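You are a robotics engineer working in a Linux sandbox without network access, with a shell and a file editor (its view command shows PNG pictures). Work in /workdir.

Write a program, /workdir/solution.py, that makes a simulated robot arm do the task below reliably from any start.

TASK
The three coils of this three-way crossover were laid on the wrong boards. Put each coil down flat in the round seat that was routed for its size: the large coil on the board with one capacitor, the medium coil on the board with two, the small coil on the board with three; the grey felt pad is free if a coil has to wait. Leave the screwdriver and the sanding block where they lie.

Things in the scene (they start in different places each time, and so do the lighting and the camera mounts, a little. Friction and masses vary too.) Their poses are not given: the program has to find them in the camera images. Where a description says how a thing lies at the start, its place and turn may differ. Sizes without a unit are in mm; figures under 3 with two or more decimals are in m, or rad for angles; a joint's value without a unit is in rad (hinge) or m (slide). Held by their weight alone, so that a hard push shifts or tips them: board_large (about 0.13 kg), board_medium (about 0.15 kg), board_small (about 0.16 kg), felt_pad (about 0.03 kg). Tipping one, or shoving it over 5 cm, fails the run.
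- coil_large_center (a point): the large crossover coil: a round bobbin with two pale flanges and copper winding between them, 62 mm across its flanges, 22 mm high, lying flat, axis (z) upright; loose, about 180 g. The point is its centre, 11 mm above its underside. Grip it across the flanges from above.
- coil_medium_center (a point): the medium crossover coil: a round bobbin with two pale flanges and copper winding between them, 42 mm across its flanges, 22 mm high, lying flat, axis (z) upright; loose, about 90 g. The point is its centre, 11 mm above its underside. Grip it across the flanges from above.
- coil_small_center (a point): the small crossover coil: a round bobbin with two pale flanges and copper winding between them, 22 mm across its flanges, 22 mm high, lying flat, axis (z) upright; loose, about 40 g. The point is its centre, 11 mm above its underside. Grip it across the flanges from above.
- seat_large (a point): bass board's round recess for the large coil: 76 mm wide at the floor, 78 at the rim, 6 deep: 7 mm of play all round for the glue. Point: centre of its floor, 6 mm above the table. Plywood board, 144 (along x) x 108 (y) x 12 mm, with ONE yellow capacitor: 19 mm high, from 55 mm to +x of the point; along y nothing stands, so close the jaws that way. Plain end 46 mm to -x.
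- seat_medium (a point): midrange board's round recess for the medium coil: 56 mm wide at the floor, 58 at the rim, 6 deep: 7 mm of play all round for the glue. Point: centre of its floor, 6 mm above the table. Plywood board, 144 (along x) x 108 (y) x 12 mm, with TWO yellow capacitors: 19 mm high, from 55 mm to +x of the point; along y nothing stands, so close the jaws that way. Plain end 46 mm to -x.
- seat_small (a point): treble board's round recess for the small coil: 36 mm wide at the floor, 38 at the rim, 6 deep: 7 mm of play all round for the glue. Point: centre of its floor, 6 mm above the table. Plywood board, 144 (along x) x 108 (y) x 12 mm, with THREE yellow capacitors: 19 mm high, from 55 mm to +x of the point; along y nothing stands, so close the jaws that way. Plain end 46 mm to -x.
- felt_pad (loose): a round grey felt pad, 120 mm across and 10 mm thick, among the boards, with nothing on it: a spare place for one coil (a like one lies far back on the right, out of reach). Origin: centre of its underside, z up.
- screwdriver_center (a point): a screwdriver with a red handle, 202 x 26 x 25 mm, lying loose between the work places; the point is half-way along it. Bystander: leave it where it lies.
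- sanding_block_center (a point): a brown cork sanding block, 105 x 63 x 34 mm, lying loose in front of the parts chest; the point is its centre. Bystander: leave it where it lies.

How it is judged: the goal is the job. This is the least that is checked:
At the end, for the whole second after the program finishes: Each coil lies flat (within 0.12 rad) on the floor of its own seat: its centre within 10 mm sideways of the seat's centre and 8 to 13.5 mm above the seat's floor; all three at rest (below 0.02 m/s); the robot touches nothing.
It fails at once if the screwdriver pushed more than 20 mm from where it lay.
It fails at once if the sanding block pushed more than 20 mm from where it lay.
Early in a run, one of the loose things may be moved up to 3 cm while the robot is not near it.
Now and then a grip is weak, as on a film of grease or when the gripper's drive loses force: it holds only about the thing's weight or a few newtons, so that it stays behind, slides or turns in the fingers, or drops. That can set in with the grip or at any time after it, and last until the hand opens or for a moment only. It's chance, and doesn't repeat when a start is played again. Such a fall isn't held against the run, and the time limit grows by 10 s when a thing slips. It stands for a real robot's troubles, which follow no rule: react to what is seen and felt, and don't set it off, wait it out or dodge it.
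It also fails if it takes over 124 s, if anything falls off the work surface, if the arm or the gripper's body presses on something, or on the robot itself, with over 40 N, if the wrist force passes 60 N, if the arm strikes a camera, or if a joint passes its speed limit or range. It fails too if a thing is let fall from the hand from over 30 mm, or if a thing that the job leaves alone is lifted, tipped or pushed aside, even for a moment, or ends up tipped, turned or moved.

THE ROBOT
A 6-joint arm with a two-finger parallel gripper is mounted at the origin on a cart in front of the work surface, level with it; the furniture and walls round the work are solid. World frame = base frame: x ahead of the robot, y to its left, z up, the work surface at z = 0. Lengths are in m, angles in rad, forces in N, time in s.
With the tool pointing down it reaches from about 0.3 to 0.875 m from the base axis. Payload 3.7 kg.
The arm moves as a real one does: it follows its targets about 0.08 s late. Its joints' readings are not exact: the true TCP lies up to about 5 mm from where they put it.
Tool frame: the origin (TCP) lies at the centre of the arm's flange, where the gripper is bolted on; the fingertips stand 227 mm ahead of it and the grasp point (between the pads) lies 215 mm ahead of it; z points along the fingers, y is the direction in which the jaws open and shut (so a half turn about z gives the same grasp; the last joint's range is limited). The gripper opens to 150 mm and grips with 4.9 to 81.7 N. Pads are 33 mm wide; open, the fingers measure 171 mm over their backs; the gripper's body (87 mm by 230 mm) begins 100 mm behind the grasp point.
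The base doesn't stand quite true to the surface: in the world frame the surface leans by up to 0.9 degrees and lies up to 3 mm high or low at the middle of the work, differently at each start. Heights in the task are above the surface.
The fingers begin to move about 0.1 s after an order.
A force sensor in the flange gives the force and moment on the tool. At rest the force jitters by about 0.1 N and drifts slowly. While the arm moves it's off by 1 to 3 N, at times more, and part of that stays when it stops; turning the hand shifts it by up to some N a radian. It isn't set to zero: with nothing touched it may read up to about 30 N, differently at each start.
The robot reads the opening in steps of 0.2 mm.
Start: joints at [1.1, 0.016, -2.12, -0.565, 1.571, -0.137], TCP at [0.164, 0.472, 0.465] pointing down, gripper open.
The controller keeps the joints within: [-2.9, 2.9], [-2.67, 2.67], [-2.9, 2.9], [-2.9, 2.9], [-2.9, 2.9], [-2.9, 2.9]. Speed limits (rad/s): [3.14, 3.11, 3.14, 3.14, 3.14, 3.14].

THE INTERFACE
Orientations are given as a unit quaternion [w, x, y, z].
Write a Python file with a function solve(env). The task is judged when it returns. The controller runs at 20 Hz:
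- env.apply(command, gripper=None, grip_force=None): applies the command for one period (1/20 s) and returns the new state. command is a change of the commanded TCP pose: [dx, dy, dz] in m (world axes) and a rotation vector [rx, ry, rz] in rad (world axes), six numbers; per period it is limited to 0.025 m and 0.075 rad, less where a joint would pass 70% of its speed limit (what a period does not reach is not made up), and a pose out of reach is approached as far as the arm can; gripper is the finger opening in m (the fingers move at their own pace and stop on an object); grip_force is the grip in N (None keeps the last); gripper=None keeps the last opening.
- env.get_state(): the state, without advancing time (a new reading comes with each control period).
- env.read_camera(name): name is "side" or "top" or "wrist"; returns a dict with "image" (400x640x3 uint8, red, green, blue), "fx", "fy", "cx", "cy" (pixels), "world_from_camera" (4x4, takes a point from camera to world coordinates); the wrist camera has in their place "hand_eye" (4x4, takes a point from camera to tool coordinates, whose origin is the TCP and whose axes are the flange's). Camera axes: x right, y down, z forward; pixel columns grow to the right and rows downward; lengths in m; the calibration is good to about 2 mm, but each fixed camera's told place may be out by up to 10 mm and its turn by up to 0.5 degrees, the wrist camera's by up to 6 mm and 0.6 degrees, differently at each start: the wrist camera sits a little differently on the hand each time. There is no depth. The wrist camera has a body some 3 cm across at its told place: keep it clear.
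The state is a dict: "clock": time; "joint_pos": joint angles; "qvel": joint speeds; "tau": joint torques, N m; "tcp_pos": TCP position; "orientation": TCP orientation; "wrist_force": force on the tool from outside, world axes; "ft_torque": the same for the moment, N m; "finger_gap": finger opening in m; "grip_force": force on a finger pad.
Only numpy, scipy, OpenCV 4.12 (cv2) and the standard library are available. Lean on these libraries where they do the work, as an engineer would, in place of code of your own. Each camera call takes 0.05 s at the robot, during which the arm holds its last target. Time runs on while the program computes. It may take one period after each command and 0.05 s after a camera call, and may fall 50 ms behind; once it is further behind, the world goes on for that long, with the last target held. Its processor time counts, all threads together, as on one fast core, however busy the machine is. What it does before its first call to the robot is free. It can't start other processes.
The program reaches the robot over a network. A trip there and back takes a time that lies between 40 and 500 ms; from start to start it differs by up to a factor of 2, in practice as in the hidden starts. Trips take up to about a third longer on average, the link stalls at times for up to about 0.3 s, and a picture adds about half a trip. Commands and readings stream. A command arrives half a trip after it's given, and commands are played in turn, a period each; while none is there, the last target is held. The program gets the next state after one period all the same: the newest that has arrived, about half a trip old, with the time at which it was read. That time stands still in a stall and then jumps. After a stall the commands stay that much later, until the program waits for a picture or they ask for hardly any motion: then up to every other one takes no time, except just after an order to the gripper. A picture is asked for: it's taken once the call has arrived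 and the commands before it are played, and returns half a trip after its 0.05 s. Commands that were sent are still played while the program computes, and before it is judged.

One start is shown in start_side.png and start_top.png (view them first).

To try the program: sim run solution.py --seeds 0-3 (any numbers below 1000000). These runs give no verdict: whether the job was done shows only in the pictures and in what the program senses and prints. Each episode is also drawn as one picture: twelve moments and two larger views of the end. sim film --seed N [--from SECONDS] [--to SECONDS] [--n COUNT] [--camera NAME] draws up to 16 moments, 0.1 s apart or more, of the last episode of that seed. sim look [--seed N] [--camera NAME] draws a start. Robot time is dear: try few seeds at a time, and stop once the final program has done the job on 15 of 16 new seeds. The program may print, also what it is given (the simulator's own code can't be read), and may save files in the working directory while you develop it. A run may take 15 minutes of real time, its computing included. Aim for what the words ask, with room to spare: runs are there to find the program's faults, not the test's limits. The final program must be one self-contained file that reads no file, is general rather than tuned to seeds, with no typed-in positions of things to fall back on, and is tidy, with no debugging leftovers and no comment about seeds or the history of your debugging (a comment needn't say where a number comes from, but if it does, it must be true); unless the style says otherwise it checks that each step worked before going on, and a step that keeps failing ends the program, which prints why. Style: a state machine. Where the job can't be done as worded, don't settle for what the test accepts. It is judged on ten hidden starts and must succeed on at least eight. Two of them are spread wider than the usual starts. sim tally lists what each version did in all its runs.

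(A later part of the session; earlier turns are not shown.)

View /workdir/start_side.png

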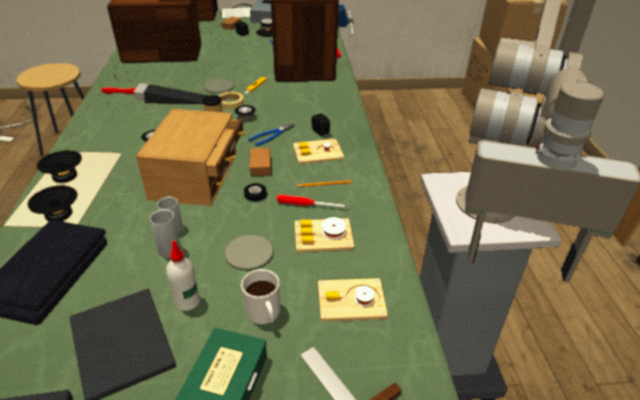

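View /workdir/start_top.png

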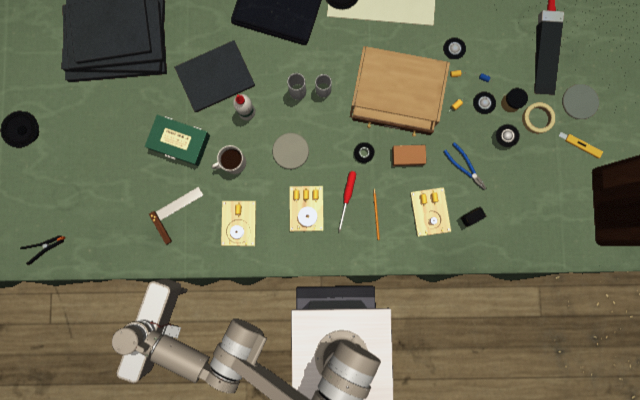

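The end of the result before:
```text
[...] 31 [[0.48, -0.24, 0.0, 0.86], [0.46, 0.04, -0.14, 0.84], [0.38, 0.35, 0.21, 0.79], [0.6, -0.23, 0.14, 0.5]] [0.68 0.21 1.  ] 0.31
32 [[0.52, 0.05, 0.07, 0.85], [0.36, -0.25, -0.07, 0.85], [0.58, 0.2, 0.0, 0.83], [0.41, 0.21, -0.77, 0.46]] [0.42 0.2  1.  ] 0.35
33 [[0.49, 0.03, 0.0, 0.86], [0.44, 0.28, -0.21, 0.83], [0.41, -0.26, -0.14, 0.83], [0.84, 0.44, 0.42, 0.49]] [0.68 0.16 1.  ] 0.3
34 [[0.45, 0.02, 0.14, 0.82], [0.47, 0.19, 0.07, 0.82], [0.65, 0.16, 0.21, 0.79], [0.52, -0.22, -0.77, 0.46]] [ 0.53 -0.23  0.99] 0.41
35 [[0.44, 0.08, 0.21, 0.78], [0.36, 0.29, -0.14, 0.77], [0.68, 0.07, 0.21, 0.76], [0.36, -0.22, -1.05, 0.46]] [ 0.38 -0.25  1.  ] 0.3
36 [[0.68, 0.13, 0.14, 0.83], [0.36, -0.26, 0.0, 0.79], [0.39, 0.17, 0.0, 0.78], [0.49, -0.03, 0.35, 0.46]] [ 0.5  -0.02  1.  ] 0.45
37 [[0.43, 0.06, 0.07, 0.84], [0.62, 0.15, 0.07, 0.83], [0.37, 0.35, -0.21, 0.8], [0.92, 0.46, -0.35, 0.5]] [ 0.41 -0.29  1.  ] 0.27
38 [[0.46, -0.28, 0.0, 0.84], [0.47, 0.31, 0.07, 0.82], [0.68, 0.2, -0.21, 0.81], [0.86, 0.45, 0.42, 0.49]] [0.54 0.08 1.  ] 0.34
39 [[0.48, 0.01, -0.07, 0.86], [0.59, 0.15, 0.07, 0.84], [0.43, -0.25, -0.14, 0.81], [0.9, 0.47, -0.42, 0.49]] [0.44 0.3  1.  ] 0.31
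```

```bash
cd /workdir; sim run gather.py --seeds 23-24; ls d
```

```text
seed 23: ran (31.87 s, 0.06 s of it while the program computed)
  peaks (forces smoothed over 0.04 s; joint_speed as a share of its limit): {'wrist_N': 10.89, 'joint_speed': 0.42}
  printed:
    [1.7 0.6 0.3 0.3 0.3 0.3 0.3 0.3 0.4 0.4]
    [6.6 0.4 3.2 2.7 1.4 0.4 0.5 0.8 0.8 0.8]
    [3.8 0.7 2.5 2.2 1.5 0.9 0.5 0.3 0.3 0.3]
    [3.6 0.3 1.7 1.2 0.4 0.2 0.6 0.8 0.9 0.9]
    [32.3 22.5 14.3  7.9  3.5  1.3  0.7  0.8  0.8  0.8]
    [4.  0.5 1.2 0.9 0.7 0.6 0.7 0.8 0.8 0.9]
    [2.9 1.6 3.  2.4 1.8 1.1 0.6 0.4 0.4 0.4]
    [8.2 8.2 8.2 0.9 0.9 0.8 0.8 0.8 0.8 0.8]
    [3.8 0.9 2.4 1.9 1.2 0.6 0.4 0.5 0.5 0.6]
    [3.5 1.1 2.5 1.9 1.2 0.6 0.4 0.5 0.7 0.7]
    [2.  0.9 1.1 1.  0.9 0.7 0.5 0.4 0.4 0.3]
    [3.8 0.8 2.5 2.  1.2 0.4 0.2 0.4 0.5 0.5]
    [4.1 0.5 2.1 1.5 0.7 0.1 0.4 0.7 0.8 0.8]
    [4.8 1.6 3.8 3.1 1.8 0.6 0.5 0.8 0.9 0.9]
    [0.1499 0.1499 0.1499 0.1499 0.1499 0.1499 0.1499 0.1499 0.1499 0.1499 0.1499 0.1499 0.1499 0.1499 0.1499 0.1499 0.1499 0.1499 0.1499 0.1499]
    [0.1499 0.1499 0.1499 0.1462 0.1391 0.1308 0.1221 0.1135 0.1053 0.1018 0.1007 0.1002 0.1    0.1    0.1    0.1    0.1    0.1    0.1    0.1   ]
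    [0.1    0.1    0.1    0.0972 0.0903 0.0823 0.0736 0.0655 0.0619 0.0607 0.0602 0.06   0.06   0.06   0.06   0.06   0.06   0.06   0.06   0.06  ]
    [0.06   0.06   0.06   0.0561 0.049  0.0409 0.0322 0.0246 0.0216 0.0205 0.0202 0.02   0.02   0.02   0.02   0.02   0.02   0.02   0.02   0.02  ]
    [1.  0.9 1.4 1.2 1.  0.7 0.5 0.3 0.2 0.1]
    26.525 [0.488  0.0021 0.252 ] [-1.0455 -0.7736 -0.2846]
    27.025 [0.488  0.0021 0.2497] [-0.9078  0.5966 -0.7412]
    27.525 [0.488  0.0021 0.2465] [-0.4714 -0.0475 -0.4088]
    28.025 [0.488  0.002  0.2435] [-0.1628 -0.4935 -0.3733]
    28.525 [0.488  0.002  0.2405] [-0.1066 -0.3018 -0.6464]
    28.925 [0.4881 0.002  0.2384] [-1.8161 -0.1428  4.6135]
    28.975 [0.4881 0.002  0.2384] [-2.3208  0.4716  7.416 ]
    29.025 [0.4882 0.0019 0.2383] [-2.8174  0.2976  9.7996]
    29.075 [0.4882 0.0019 0.2383] [-2.6872  0.1816 10.7598]
    29.125 [0.4882 0.0019 0.2383] [-2.8612  0.2101 10.2676]
    29.175 [0.4882 0.0019 0.2383] [-2.6683  0.4217 10.2446]
    29.225 [0.4882 0.0019 0.2383] [-2.646   0.1904 10.156 ]
    29.275 [0.4882 0.0019 0.2383] [-2.7332  0.0928 10.2147]
    29.325 [0.4882 0.0019 0.2383] [-2.5457  0.2426 10.2017]
    [6.6 0.2 2.1 1.  0.8 1.9 2.4 2.5 2.5 2.6]
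seed 24: ran (32.22 s, 0.07 s of it while the program computed)
  peaks (forces smoothed over 0.04 s; joint_speed as a share of its limit): {'wrist_N': 11.49, 'joint_speed': 0.38}
  printed:
    [1.4 0.4 0.1 0.1 0.1 0.1 0.1 0.1 0.1 0.1]
    [4.  1.  3.2 2.2 0.9 0.3 0.7 0.9 0.9 0.9]
    [2.8 2.  3.  2.2 1.4 0.7 0.3 0.2 0.2 0.2]
    [2.4 1.3 2.  1.  0.2 0.5 1.  1.2 1.2 1.2]
    [3.  0.7 0.5 0.5 0.5 0.4 0.4 0.5 0.5 0.5]
    [2.9 0.9 1.7 1.  0.4 0.4 0.8 0.9 0.9 0.9]
    [2.6 0.6 1.6 0.9 0.3 0.6 0.9 1.  1.  1. ]
    [3.2 0.4 0.6 0.6 0.6 0.4 0.3 0.1 0.1 0.2]
    [3.4 1.2 1.8 1.3 0.8 0.4 0.2 0.3 0.4 0.4]
    [1.2 2.3 2.7 2.  1.3 0.6 0.2 0.3 0.4 0.4]
    [1.4 0.6 0.4 0.4 0.4 0.4 0.3 0.3 0.3 0.3]
    [2.  1.7 2.4 1.8 0.9 0.3 0.3 0.4 0.5 0.5]
    [1.9 1.7 2.2 1.5 0.7 0.2 0.4 0.6 0.7 0.7]
    [3.6 2.6 3.7 2.6 1.4 0.5 0.5 0.7 0.8 0.8]
    [0.1499 0.1499 0.1499 0.1499 0.1499 0.1499 0.1499 0.1499 0.1499 0.1499 0.1499 0.1499 0.1499 0.1499 0.1499 0.1499 0.1499 0.1499 0.1499 0.1499]
    [0.1499 0.1499 0.1497 0.1451 0.1377 0.1294 0.1207 0.1119 0.1044 0.1016 0.1005 0.1002 0.1    0.1    0.1    0.1    0.1    0.1    0.1    0.1   ]
    [0.1    0.1    0.0998 0.095  0.0878 0.0809 0.0708 0.0639 0.0614 0.0605 0.0602 0.06   0.06   0.06   0.06   0.06   0.06   0.06   0.06   0.06  ]
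    [0.06   0.06   0.0598 0.0561 0.049  0.0395 0.0308 0.0239 0.0214 0.0205 0.0202 0.02   0.02   0.02   0.02   0.02   0.02   0.02   0.02   0.02  ]
    [0.2 1.2 1.3 1.2 1.  0.8 0.5 0.3 0.2 0.2]
    25.8917 [ 0.4679 -0.2221  0.252 ] [-0.2285 -0.3877  1.5319]
    26.3833 [ 0.468  -0.2221  0.2497] [ 0.4247 -0.3569  0.2945]
    26.8917 [ 0.468  -0.2221  0.2464] [-0.1877 -0.3957  0.868 ]
    27.3917 [ 0.468  -0.222   0.2434] [-0.0759  0.1517  0.5298]
    27.8833 [ 0.468  -0.222   0.2405] [-0.6588 -0.3159  1.3915]
    28.3917 [ 0.468  -0.222   0.2374] [-0.5879  0.2094  0.3849]
    28.8833 [ 0.468  -0.222   0.2345] [0.0684 0.5048 0.6175]
    29.2333 [ 0.4681 -0.222   0.2328] [-1.2411  1.0548  7.4908]
    29.2833 [ 0.4681 -0.2221  0.2328] [-1.2428  1.0594  7.8201]
    29.3417 [ 0.4681 -0.2221  0.2328] [-1.5379  1.3766  8.2569]
    29.3917 [ 0.4682 -0.2221  0.2328] [-1.785   1.4966 10.325 ]
    29.4333 [ 0.4682 -0.2221  0.2327] [-1.8897  1.631  11.6634]
    29.4833 [ 0.4682 -0.2221  0.2327] [-2.0046  1.8874 11.603 ]
    29.5333 [ 0.4682 -0.2221  0.2327] [-1.8521  1.7081 11.4451]
    29.5917 [ 0.4682 -0.2221  0.2327] [-1.9812  1.7691 11.4342]
    29.6417 [ 0.4682 -0.2221  0.2327] [-1.8781  1.7559 11.3894]
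    [4.8 0.4 1.3 0.4 1.2 2.  2.4 2.4 2.4 2.5]
seed 23 drawn, picture: /workdir/pics/film_3_23.png
seed 24 drawn, picture: /workdir/pics/film_3_24.png
2 run
g368.pkl
g428.pkl
probe.pkl
```

```bash
cd /workdir; python3 -c "
import cv2,numpy as np,pickle
for f in ('g368','g428'):
    D=pickle.load(open(f'd/{f}.pkl','rb'));print([d['tag'] for d in D],D[1]['hand_eye'],D[1]['fx'],D[1]['cx'],D[1]['cy'])
    im=[d['image'][...,::-1] for d in D[2:14]]
    cv2.imwrite(f+'.png',np.vstack([np.hstack(im[i:i+3]) for i in range(0,12,3)]))
"
```

View /workdir/g368.png

View /workdir/g428.png

```text
['top', 'start', 'high', 'h13', 'h7', 'h13', 'h7', 'h13', 'h7', 'h13', 'h7', 'gap', 'gap', 'gap', 'gap', 'touch'] [[ 8.62820026e-04 -9.70060725e-01 -2.42860957e-01  8.06218288e-02]
 [ 9.99999225e-01  1.05497574e-03 -6.61165052e-04  3.36042818e-03]
 [ 8.97582668e-04 -2.42860199e-01  9.70060884e-01  2.02326625e-02]
 [ 0.00000000e+00  0.00000000e+00  0.00000000e+00  1.00000000e+00]] 283.25053058922157 317.72052543343506 201.65841236715383
['top', 'start', 'high', 'h13', 'h7', 'h13', 'h7', 'h13', 'h7', 'h13', 'h7', 'gap', 'gap', 'gap', 'gap', 'touch'] [[ 8.62820026e-04 -9.70060725e-01 -2.42860957e-01  8.06263697e-02]
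 [ 9.99999225e-01  1.05497574e-03 -6.61165052e-04  3.35081748e-03]
 [ 8.97582668e-04 -2.42860199e-01  9.70060884e-01  2.02255868e-02]
 [ 0.00000000e+00  0.00000000e+00  0.00000000e+00  1.00000000e+00]] 283.25053058922157 317.72052543343506 201.65841236715383
```

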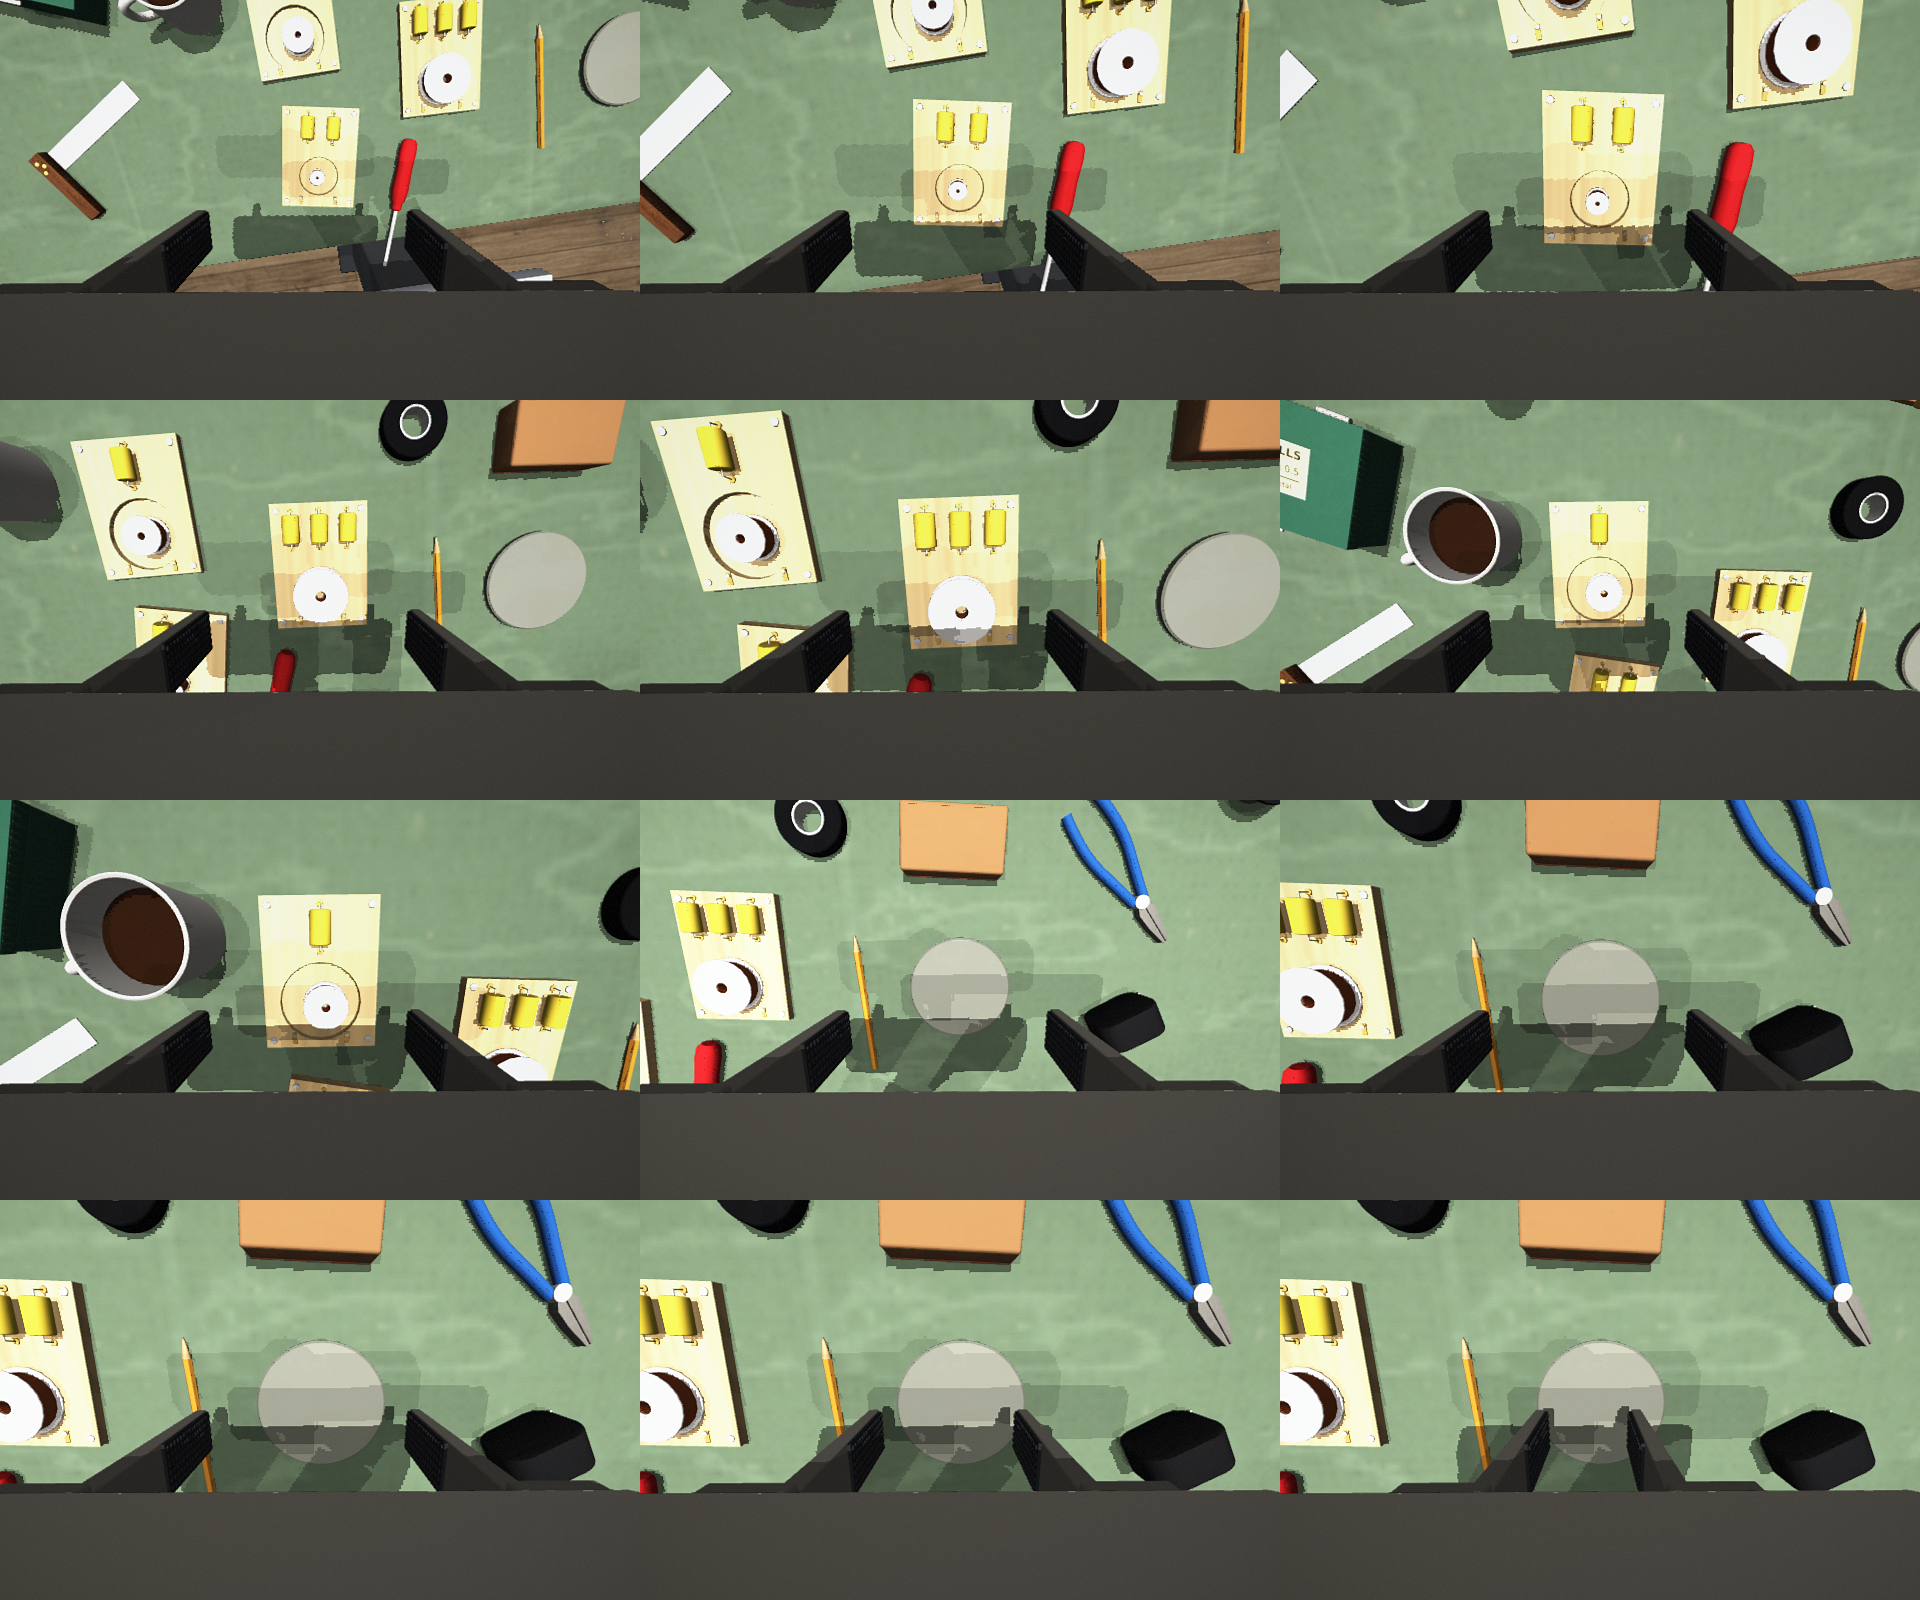

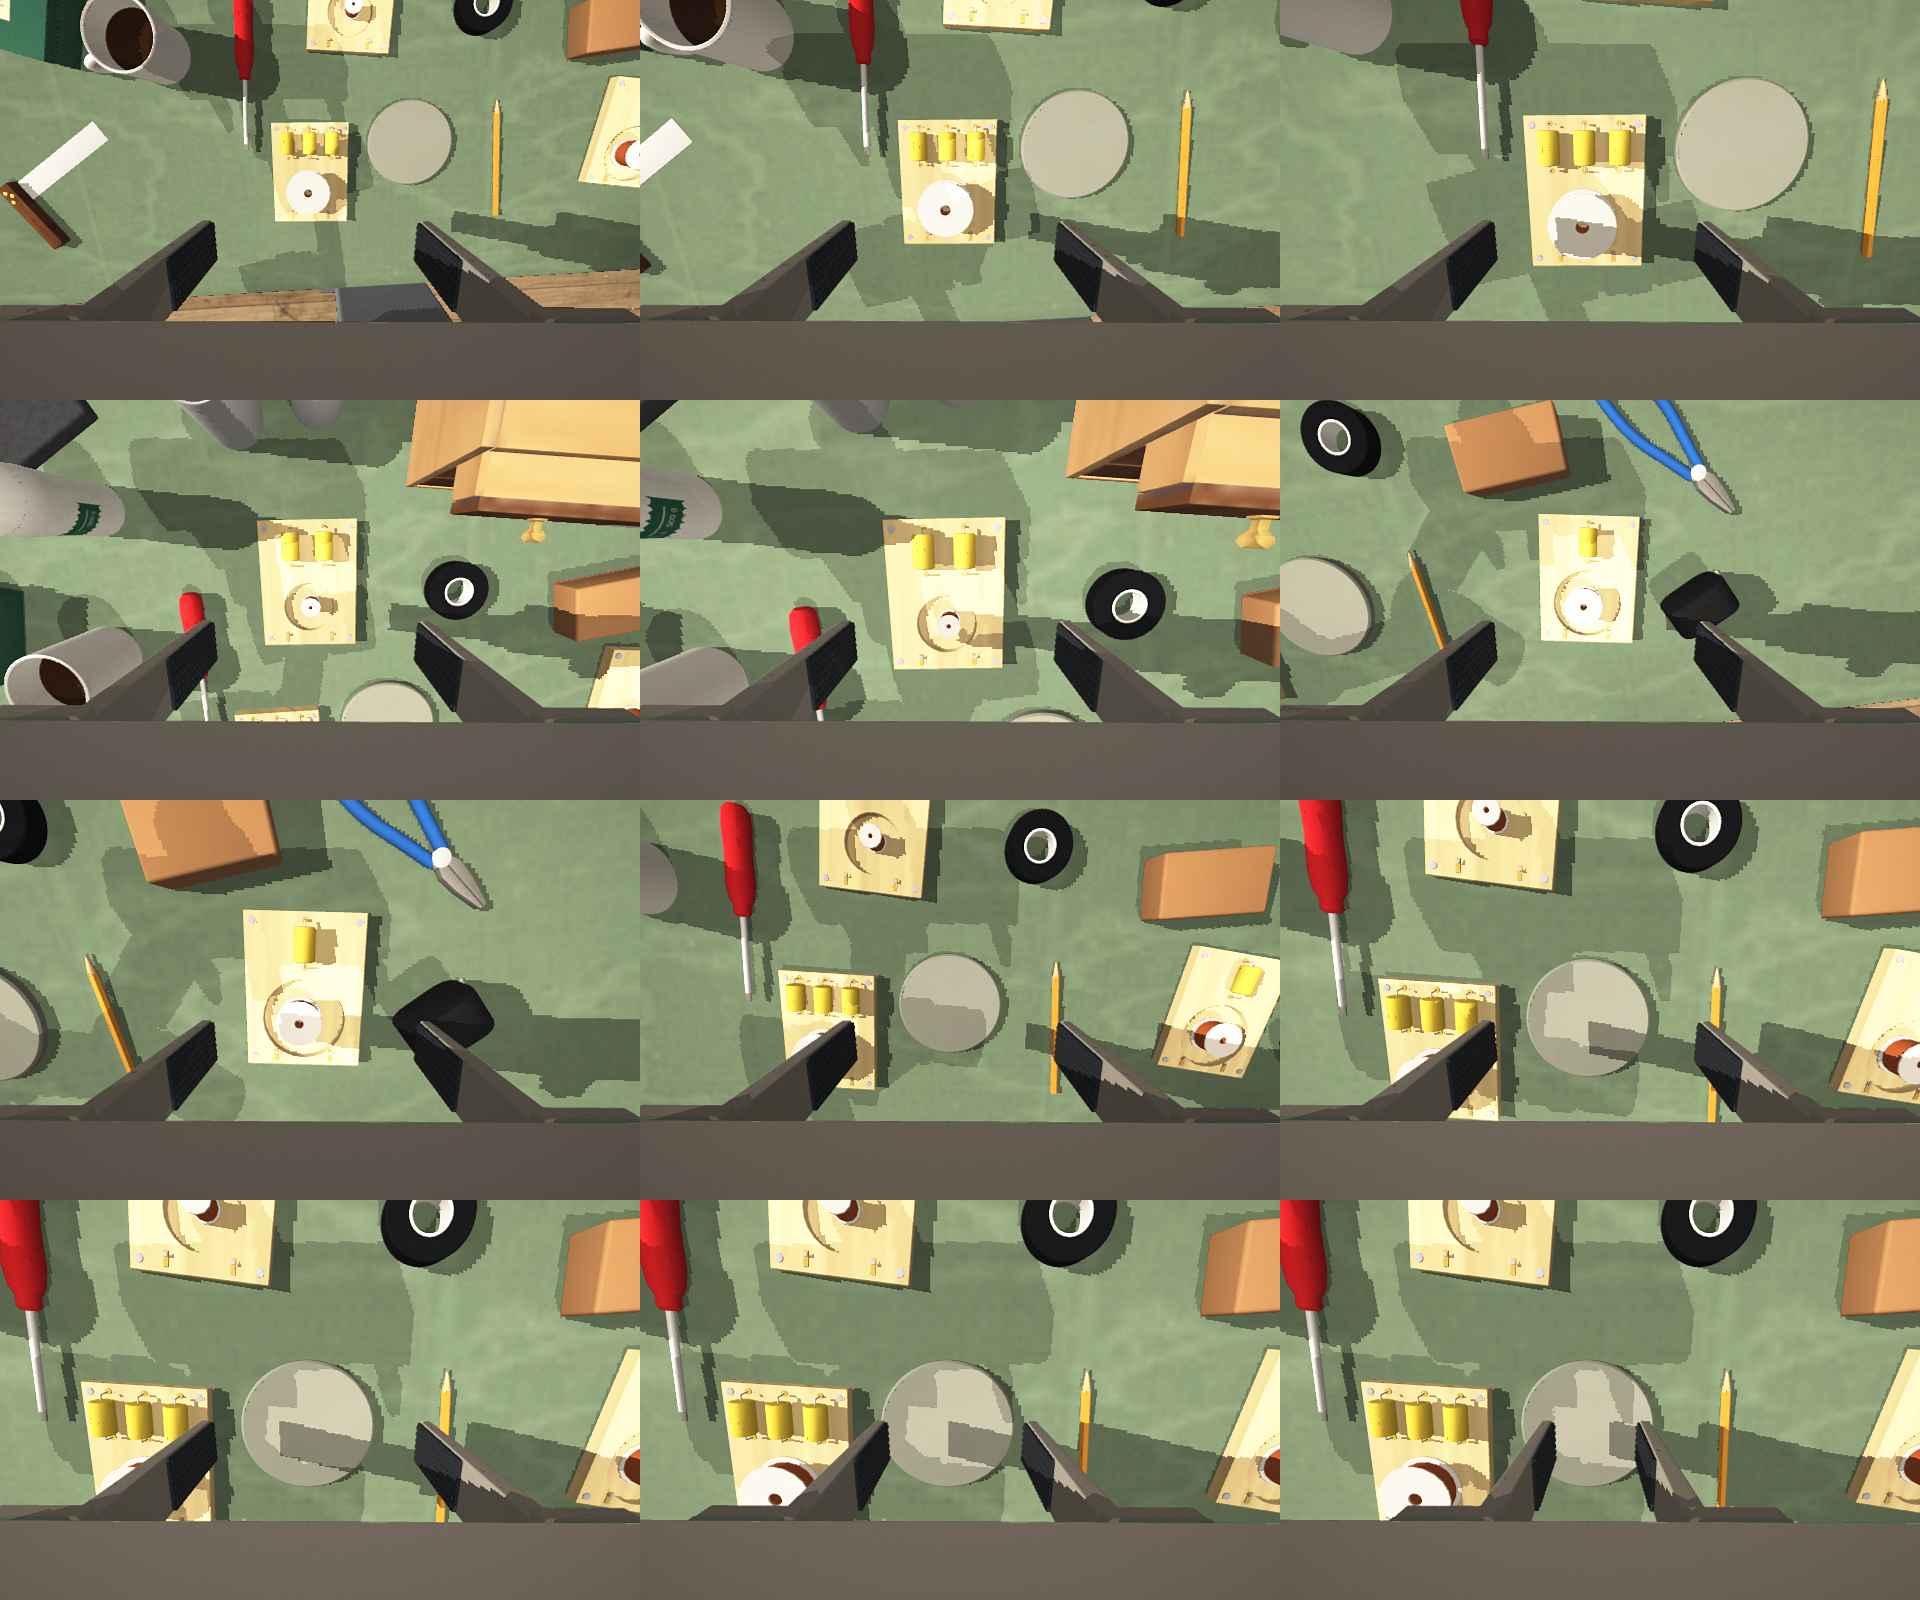

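```bash
cd /workdir; python3 -c "
import cv2,numpy as np,pickle
A=pickle.load(open('d/g368.pkl','rb'));B=pickle.load(open('d/g428.pkl','rb'))
z=lambda d,x,y:cv2.resize((255*(d['image'][y:y+110,x:x+110,::-1]/255.)**(.6 if y>195 else 1)).astype('u1'),None,fx=4,fy=4,interpolation=cv2.INTER_NEAREST)
cv2.imwrite('m.png',np.vstack([np.hstack([z(A[2],130,200),z(A[2],390,200),z(B[2],130,210),z(B[2],390,210)]),np.hstack([z(A[4],262,145),z(A[6],262,150),z(A[8],265,145),z(A[14],255,196)]),np.hstack([z(B[4],250,170),z(B[6],255,170),z(B[8],250,165),z(B[15],255,205)])]))
print(B[8]['image'][170:250:4,300]);print(A[8]['image'][160:240:4,325])
"
```

View /workdir/m.png

```text
[[255 254 222]
 [255 254 221]
 [255 255 225]
 [255 255 230]
 [255 254 228]
 [254 247 192]
 [254 247 190]
 [254 253 247]
 [255 255 255]
 [255 255 254]
 [255 255 254]
 [255 255 255]
 [240 234 217]
 [141  93  68]
 [102  44  21]
 [240 234 218]
 [240 234 218]
 [239 232 217]
 [240 233 218]
 [255 255 228]]
[[245 245 191]
 [244 243 182]
 [244 242 188]
 [245 243 189]
 [245 243 190]
 [246 244 187]
 [252 253 255]
 [245 246 247]
 [245 246 246]
 [244 245 246]
 [245 245 246]
 [244 225 166]
 [ 77  29  11]
 [241 243 245]
 [245 245 246]
 [245 246 247]
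 [245 245 246]
 [190 190 190]
 [118  99  66]
 [ 96  80  54]]
```

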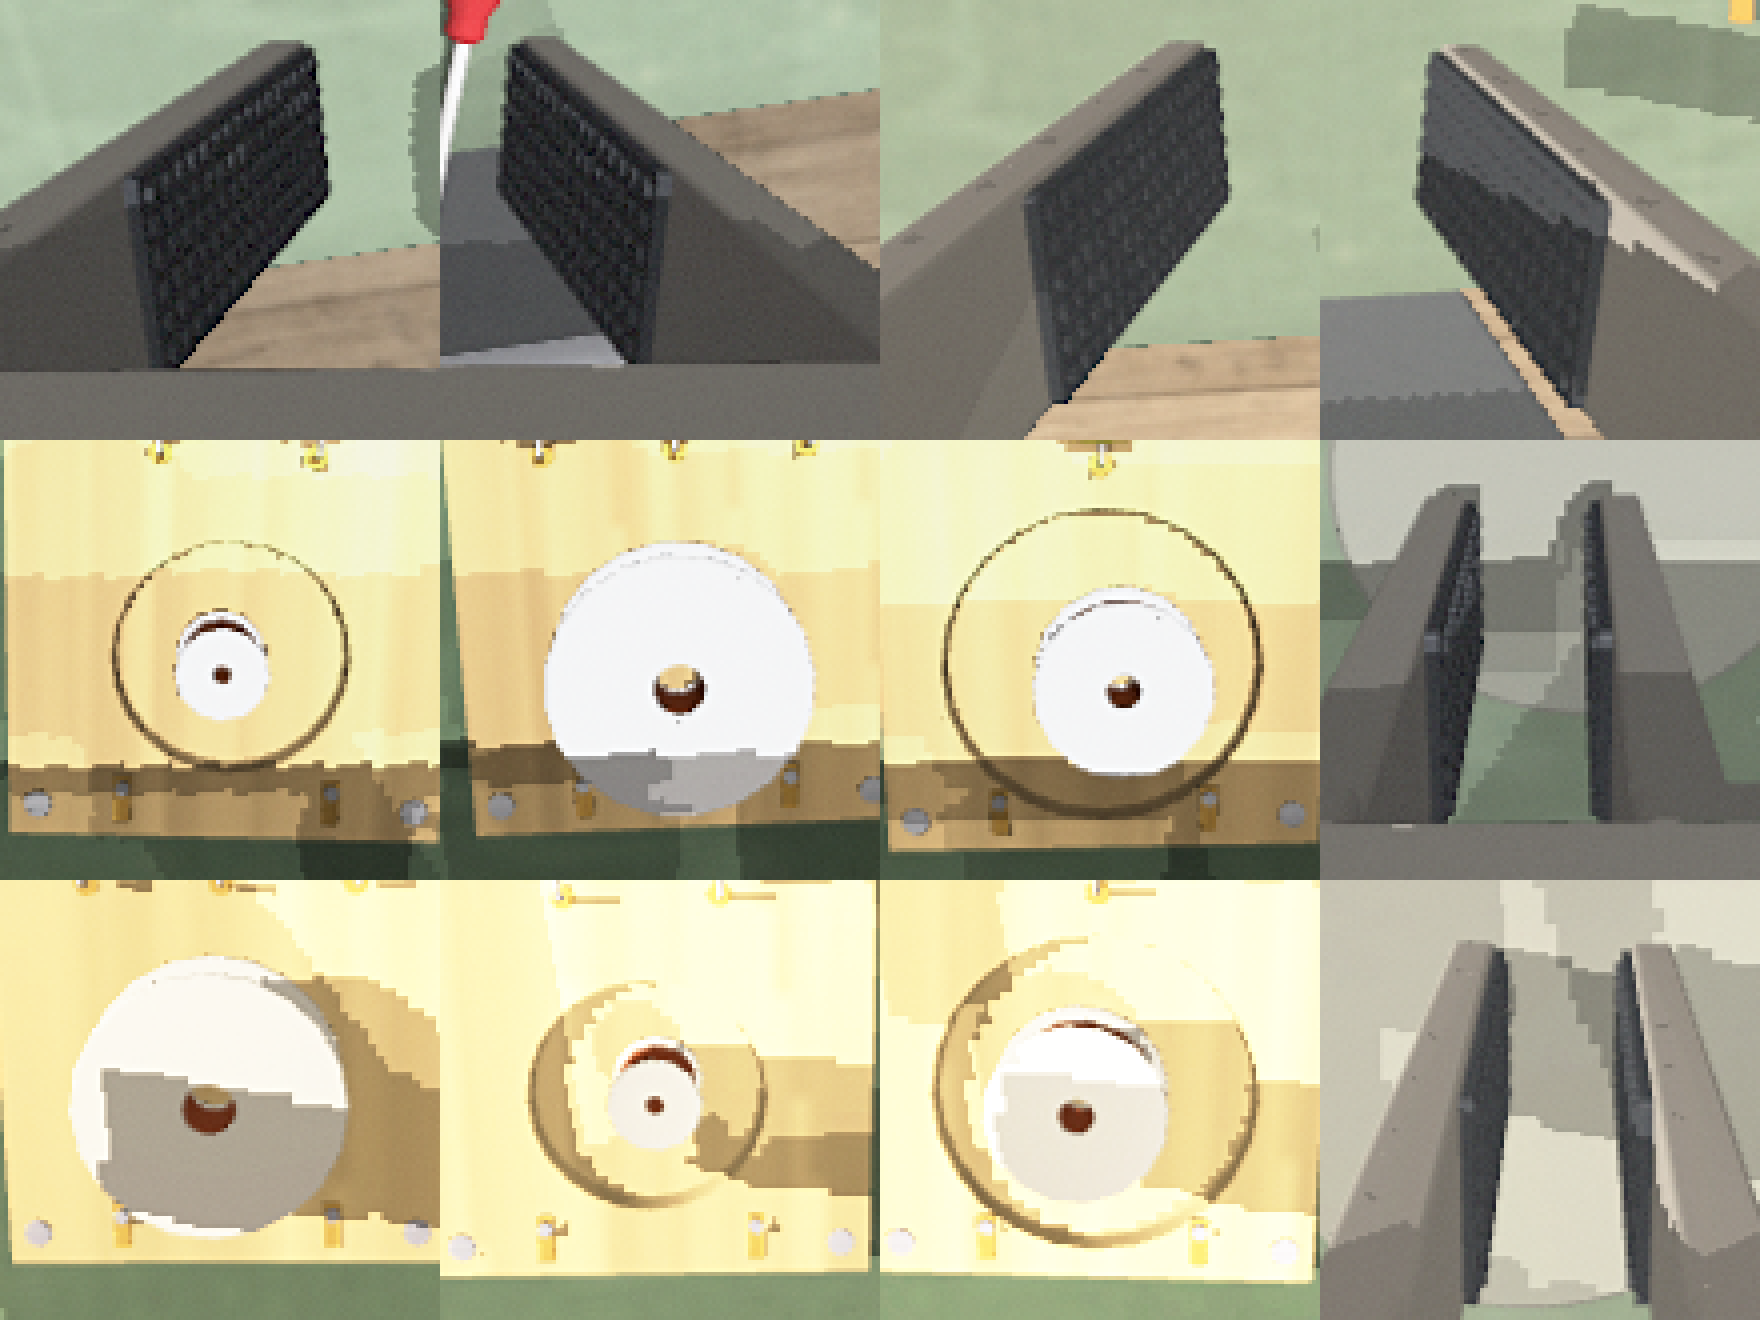

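```bash
cd /workdir; cat > fg.py <<'E'
import cv2,numpy as np,pickle
from scipy.optimize import least_squares
from scipy.spatial.transform import Rotation as Ro
from scipy.ndimage import map_coordinates
A=pickle.load(open('d/g368.pkl','rb'));B=pickle.load(open('d/g428.pkl','rb'))
HE=A[1]['hand_eye'];c=A[1]
def proj(x,P):
    R=HE[:3,:3]@Ro.from_rotvec(x[3:]).as_matrix();Q=(P-HE[:3,3]-x[:3])@R
    return Q[:,:2]/Q[:,2:]*c['fx']+[c['cx'],c['cy']]
def segs(g,gap):
    w,wb,th,tho,wf=g;o=[]
    for s in (-1,1):
        y=s*gap/2
        o+=[((w-.003,y,.227),(-w+.003,y,.227),s),((-w,y,.227),(-wb,y,.177),s),((w,y+s*.006,.227),(w,y+s*.002,.227),s),((wf,y+s*tho,.177),(w,y+s*th,.227),s)]
    return o
def pts(x,g,gap):
    P=[];N=[]
    for (a,b,s),n in zip(segs(g,gap),(12,12,4,12)*2):
        t=np.linspace(.08,.92,n)[:,None];p=proj(x,np.array(a)*(1-t)+np.array(b)*t);d=p[-1]-p[0];d/=np.linalg.norm(d)
        P.append(p);N.append(np.tile(-s*np.array([d[1],-d[0]]),(n,1)))
    return np.vstack(P),np.vstack(N)
data=[(0,d) for d in A[2:15]]+[(1,d) for d in B[2:15]]
z=np.r_[-.005,0,0,0,0,0,.003,0,0,0,0,0,.0135,.0165,.007,.011,.0165]
for reach in (9,5,3,2,2):
    obs=[]
    for k,d in data:
        p,n=pts(z[6*k:6*k+6],z[12:],d['s']['finger_gap']);t=np.arange(-reach,reach+.01,.1)
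        q=p[:,None]+n[:,None]*t[:,None];im=cv2.GaussianBlur(d['image'][...,1].astype('f4'),(0,0),.8)
        f=lambda q:map_coordinates(im,[q[...,1],q[...,0]],order=3)
        gr=f(q+.5*n[:,None])-f(q-.5*n[:,None]);i=gr.argmax(1);ok=(gr.max(1)>6)&(p[:,1]<285)
        obs.append((q[np.arange(len(q)),i],n,ok))
    def res(z):
        r=[((pts(z[6*k:6*k+6],z[12:],d['s']['finger_gap'])[0]-q)*n).sum(1)[ok]/.5 for (k,d),(q,n,ok) in zip(data,obs)]
        return np.r_[np.concatenate(r),z[3:6]/.001,z[9:12]/.001]
    s=least_squares(res,z,loss='soft_l1',x_scale=.001);z=s.x;print(np.round(z*1e3,2),np.median(abs(s.fun))*.5)
o=[]
for k,d in (data[0],data[11],data[13],data[24]):
    im=cv2.resize(d['image'][200:320,120:520,::-1],None,fx=4,fy=4,interpolation=cv2.INTER_NEAREST)
    for p,n in zip(*pts(z[6*k:6*k+6],z[12:],d['s']['finger_gap'])):
        a=(p-[120,200]+.5)*4;cv2.line(im,a.astype(int),(a+n*8).astype(int),(0,0,255))
    o.append(im)
cv2.imwrite('m.png',np.vstack(o))
E
python3 fg.py
```

View /workdir/m.png

```text
[ -7.94   3.     0.3    1.08   6.04   2.95   6.32  -0.68   9.82 -24.96
  -5.87 -24.7   15.31  15.97   7.38  13.96  13.28] 0.43070584162119285
[ -9.7    3.92  -0.13   9.97   2.53   5.51   2.08  -2.07   7.65  -2.25
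  -0.38 -32.27  15.59  16.56   8.6   13.91  12.39] 0.26806812037498673
[-11.34   4.08  -0.68  18.57   1.9    5.87   2.98  -2.16   7.79  -3.85
  -0.78 -40.36  15.67  16.88   8.92  14.45  11.67] 0.2382693908920394
[ -8.07   3.91   0.39   3.25   2.65   5.72   3.24  -2.61   7.69  -1.32
   0.46 -44.95  15.78  15.94   9.07  14.22  12.66] 0.22786919797322333
[ -7.62   3.92   0.53   1.11   2.61   5.74   3.25  -2.71   7.72  -0.69
   0.61 -45.97  15.76  15.83   9.2   14.08  12.87] 0.21144666689192446
```

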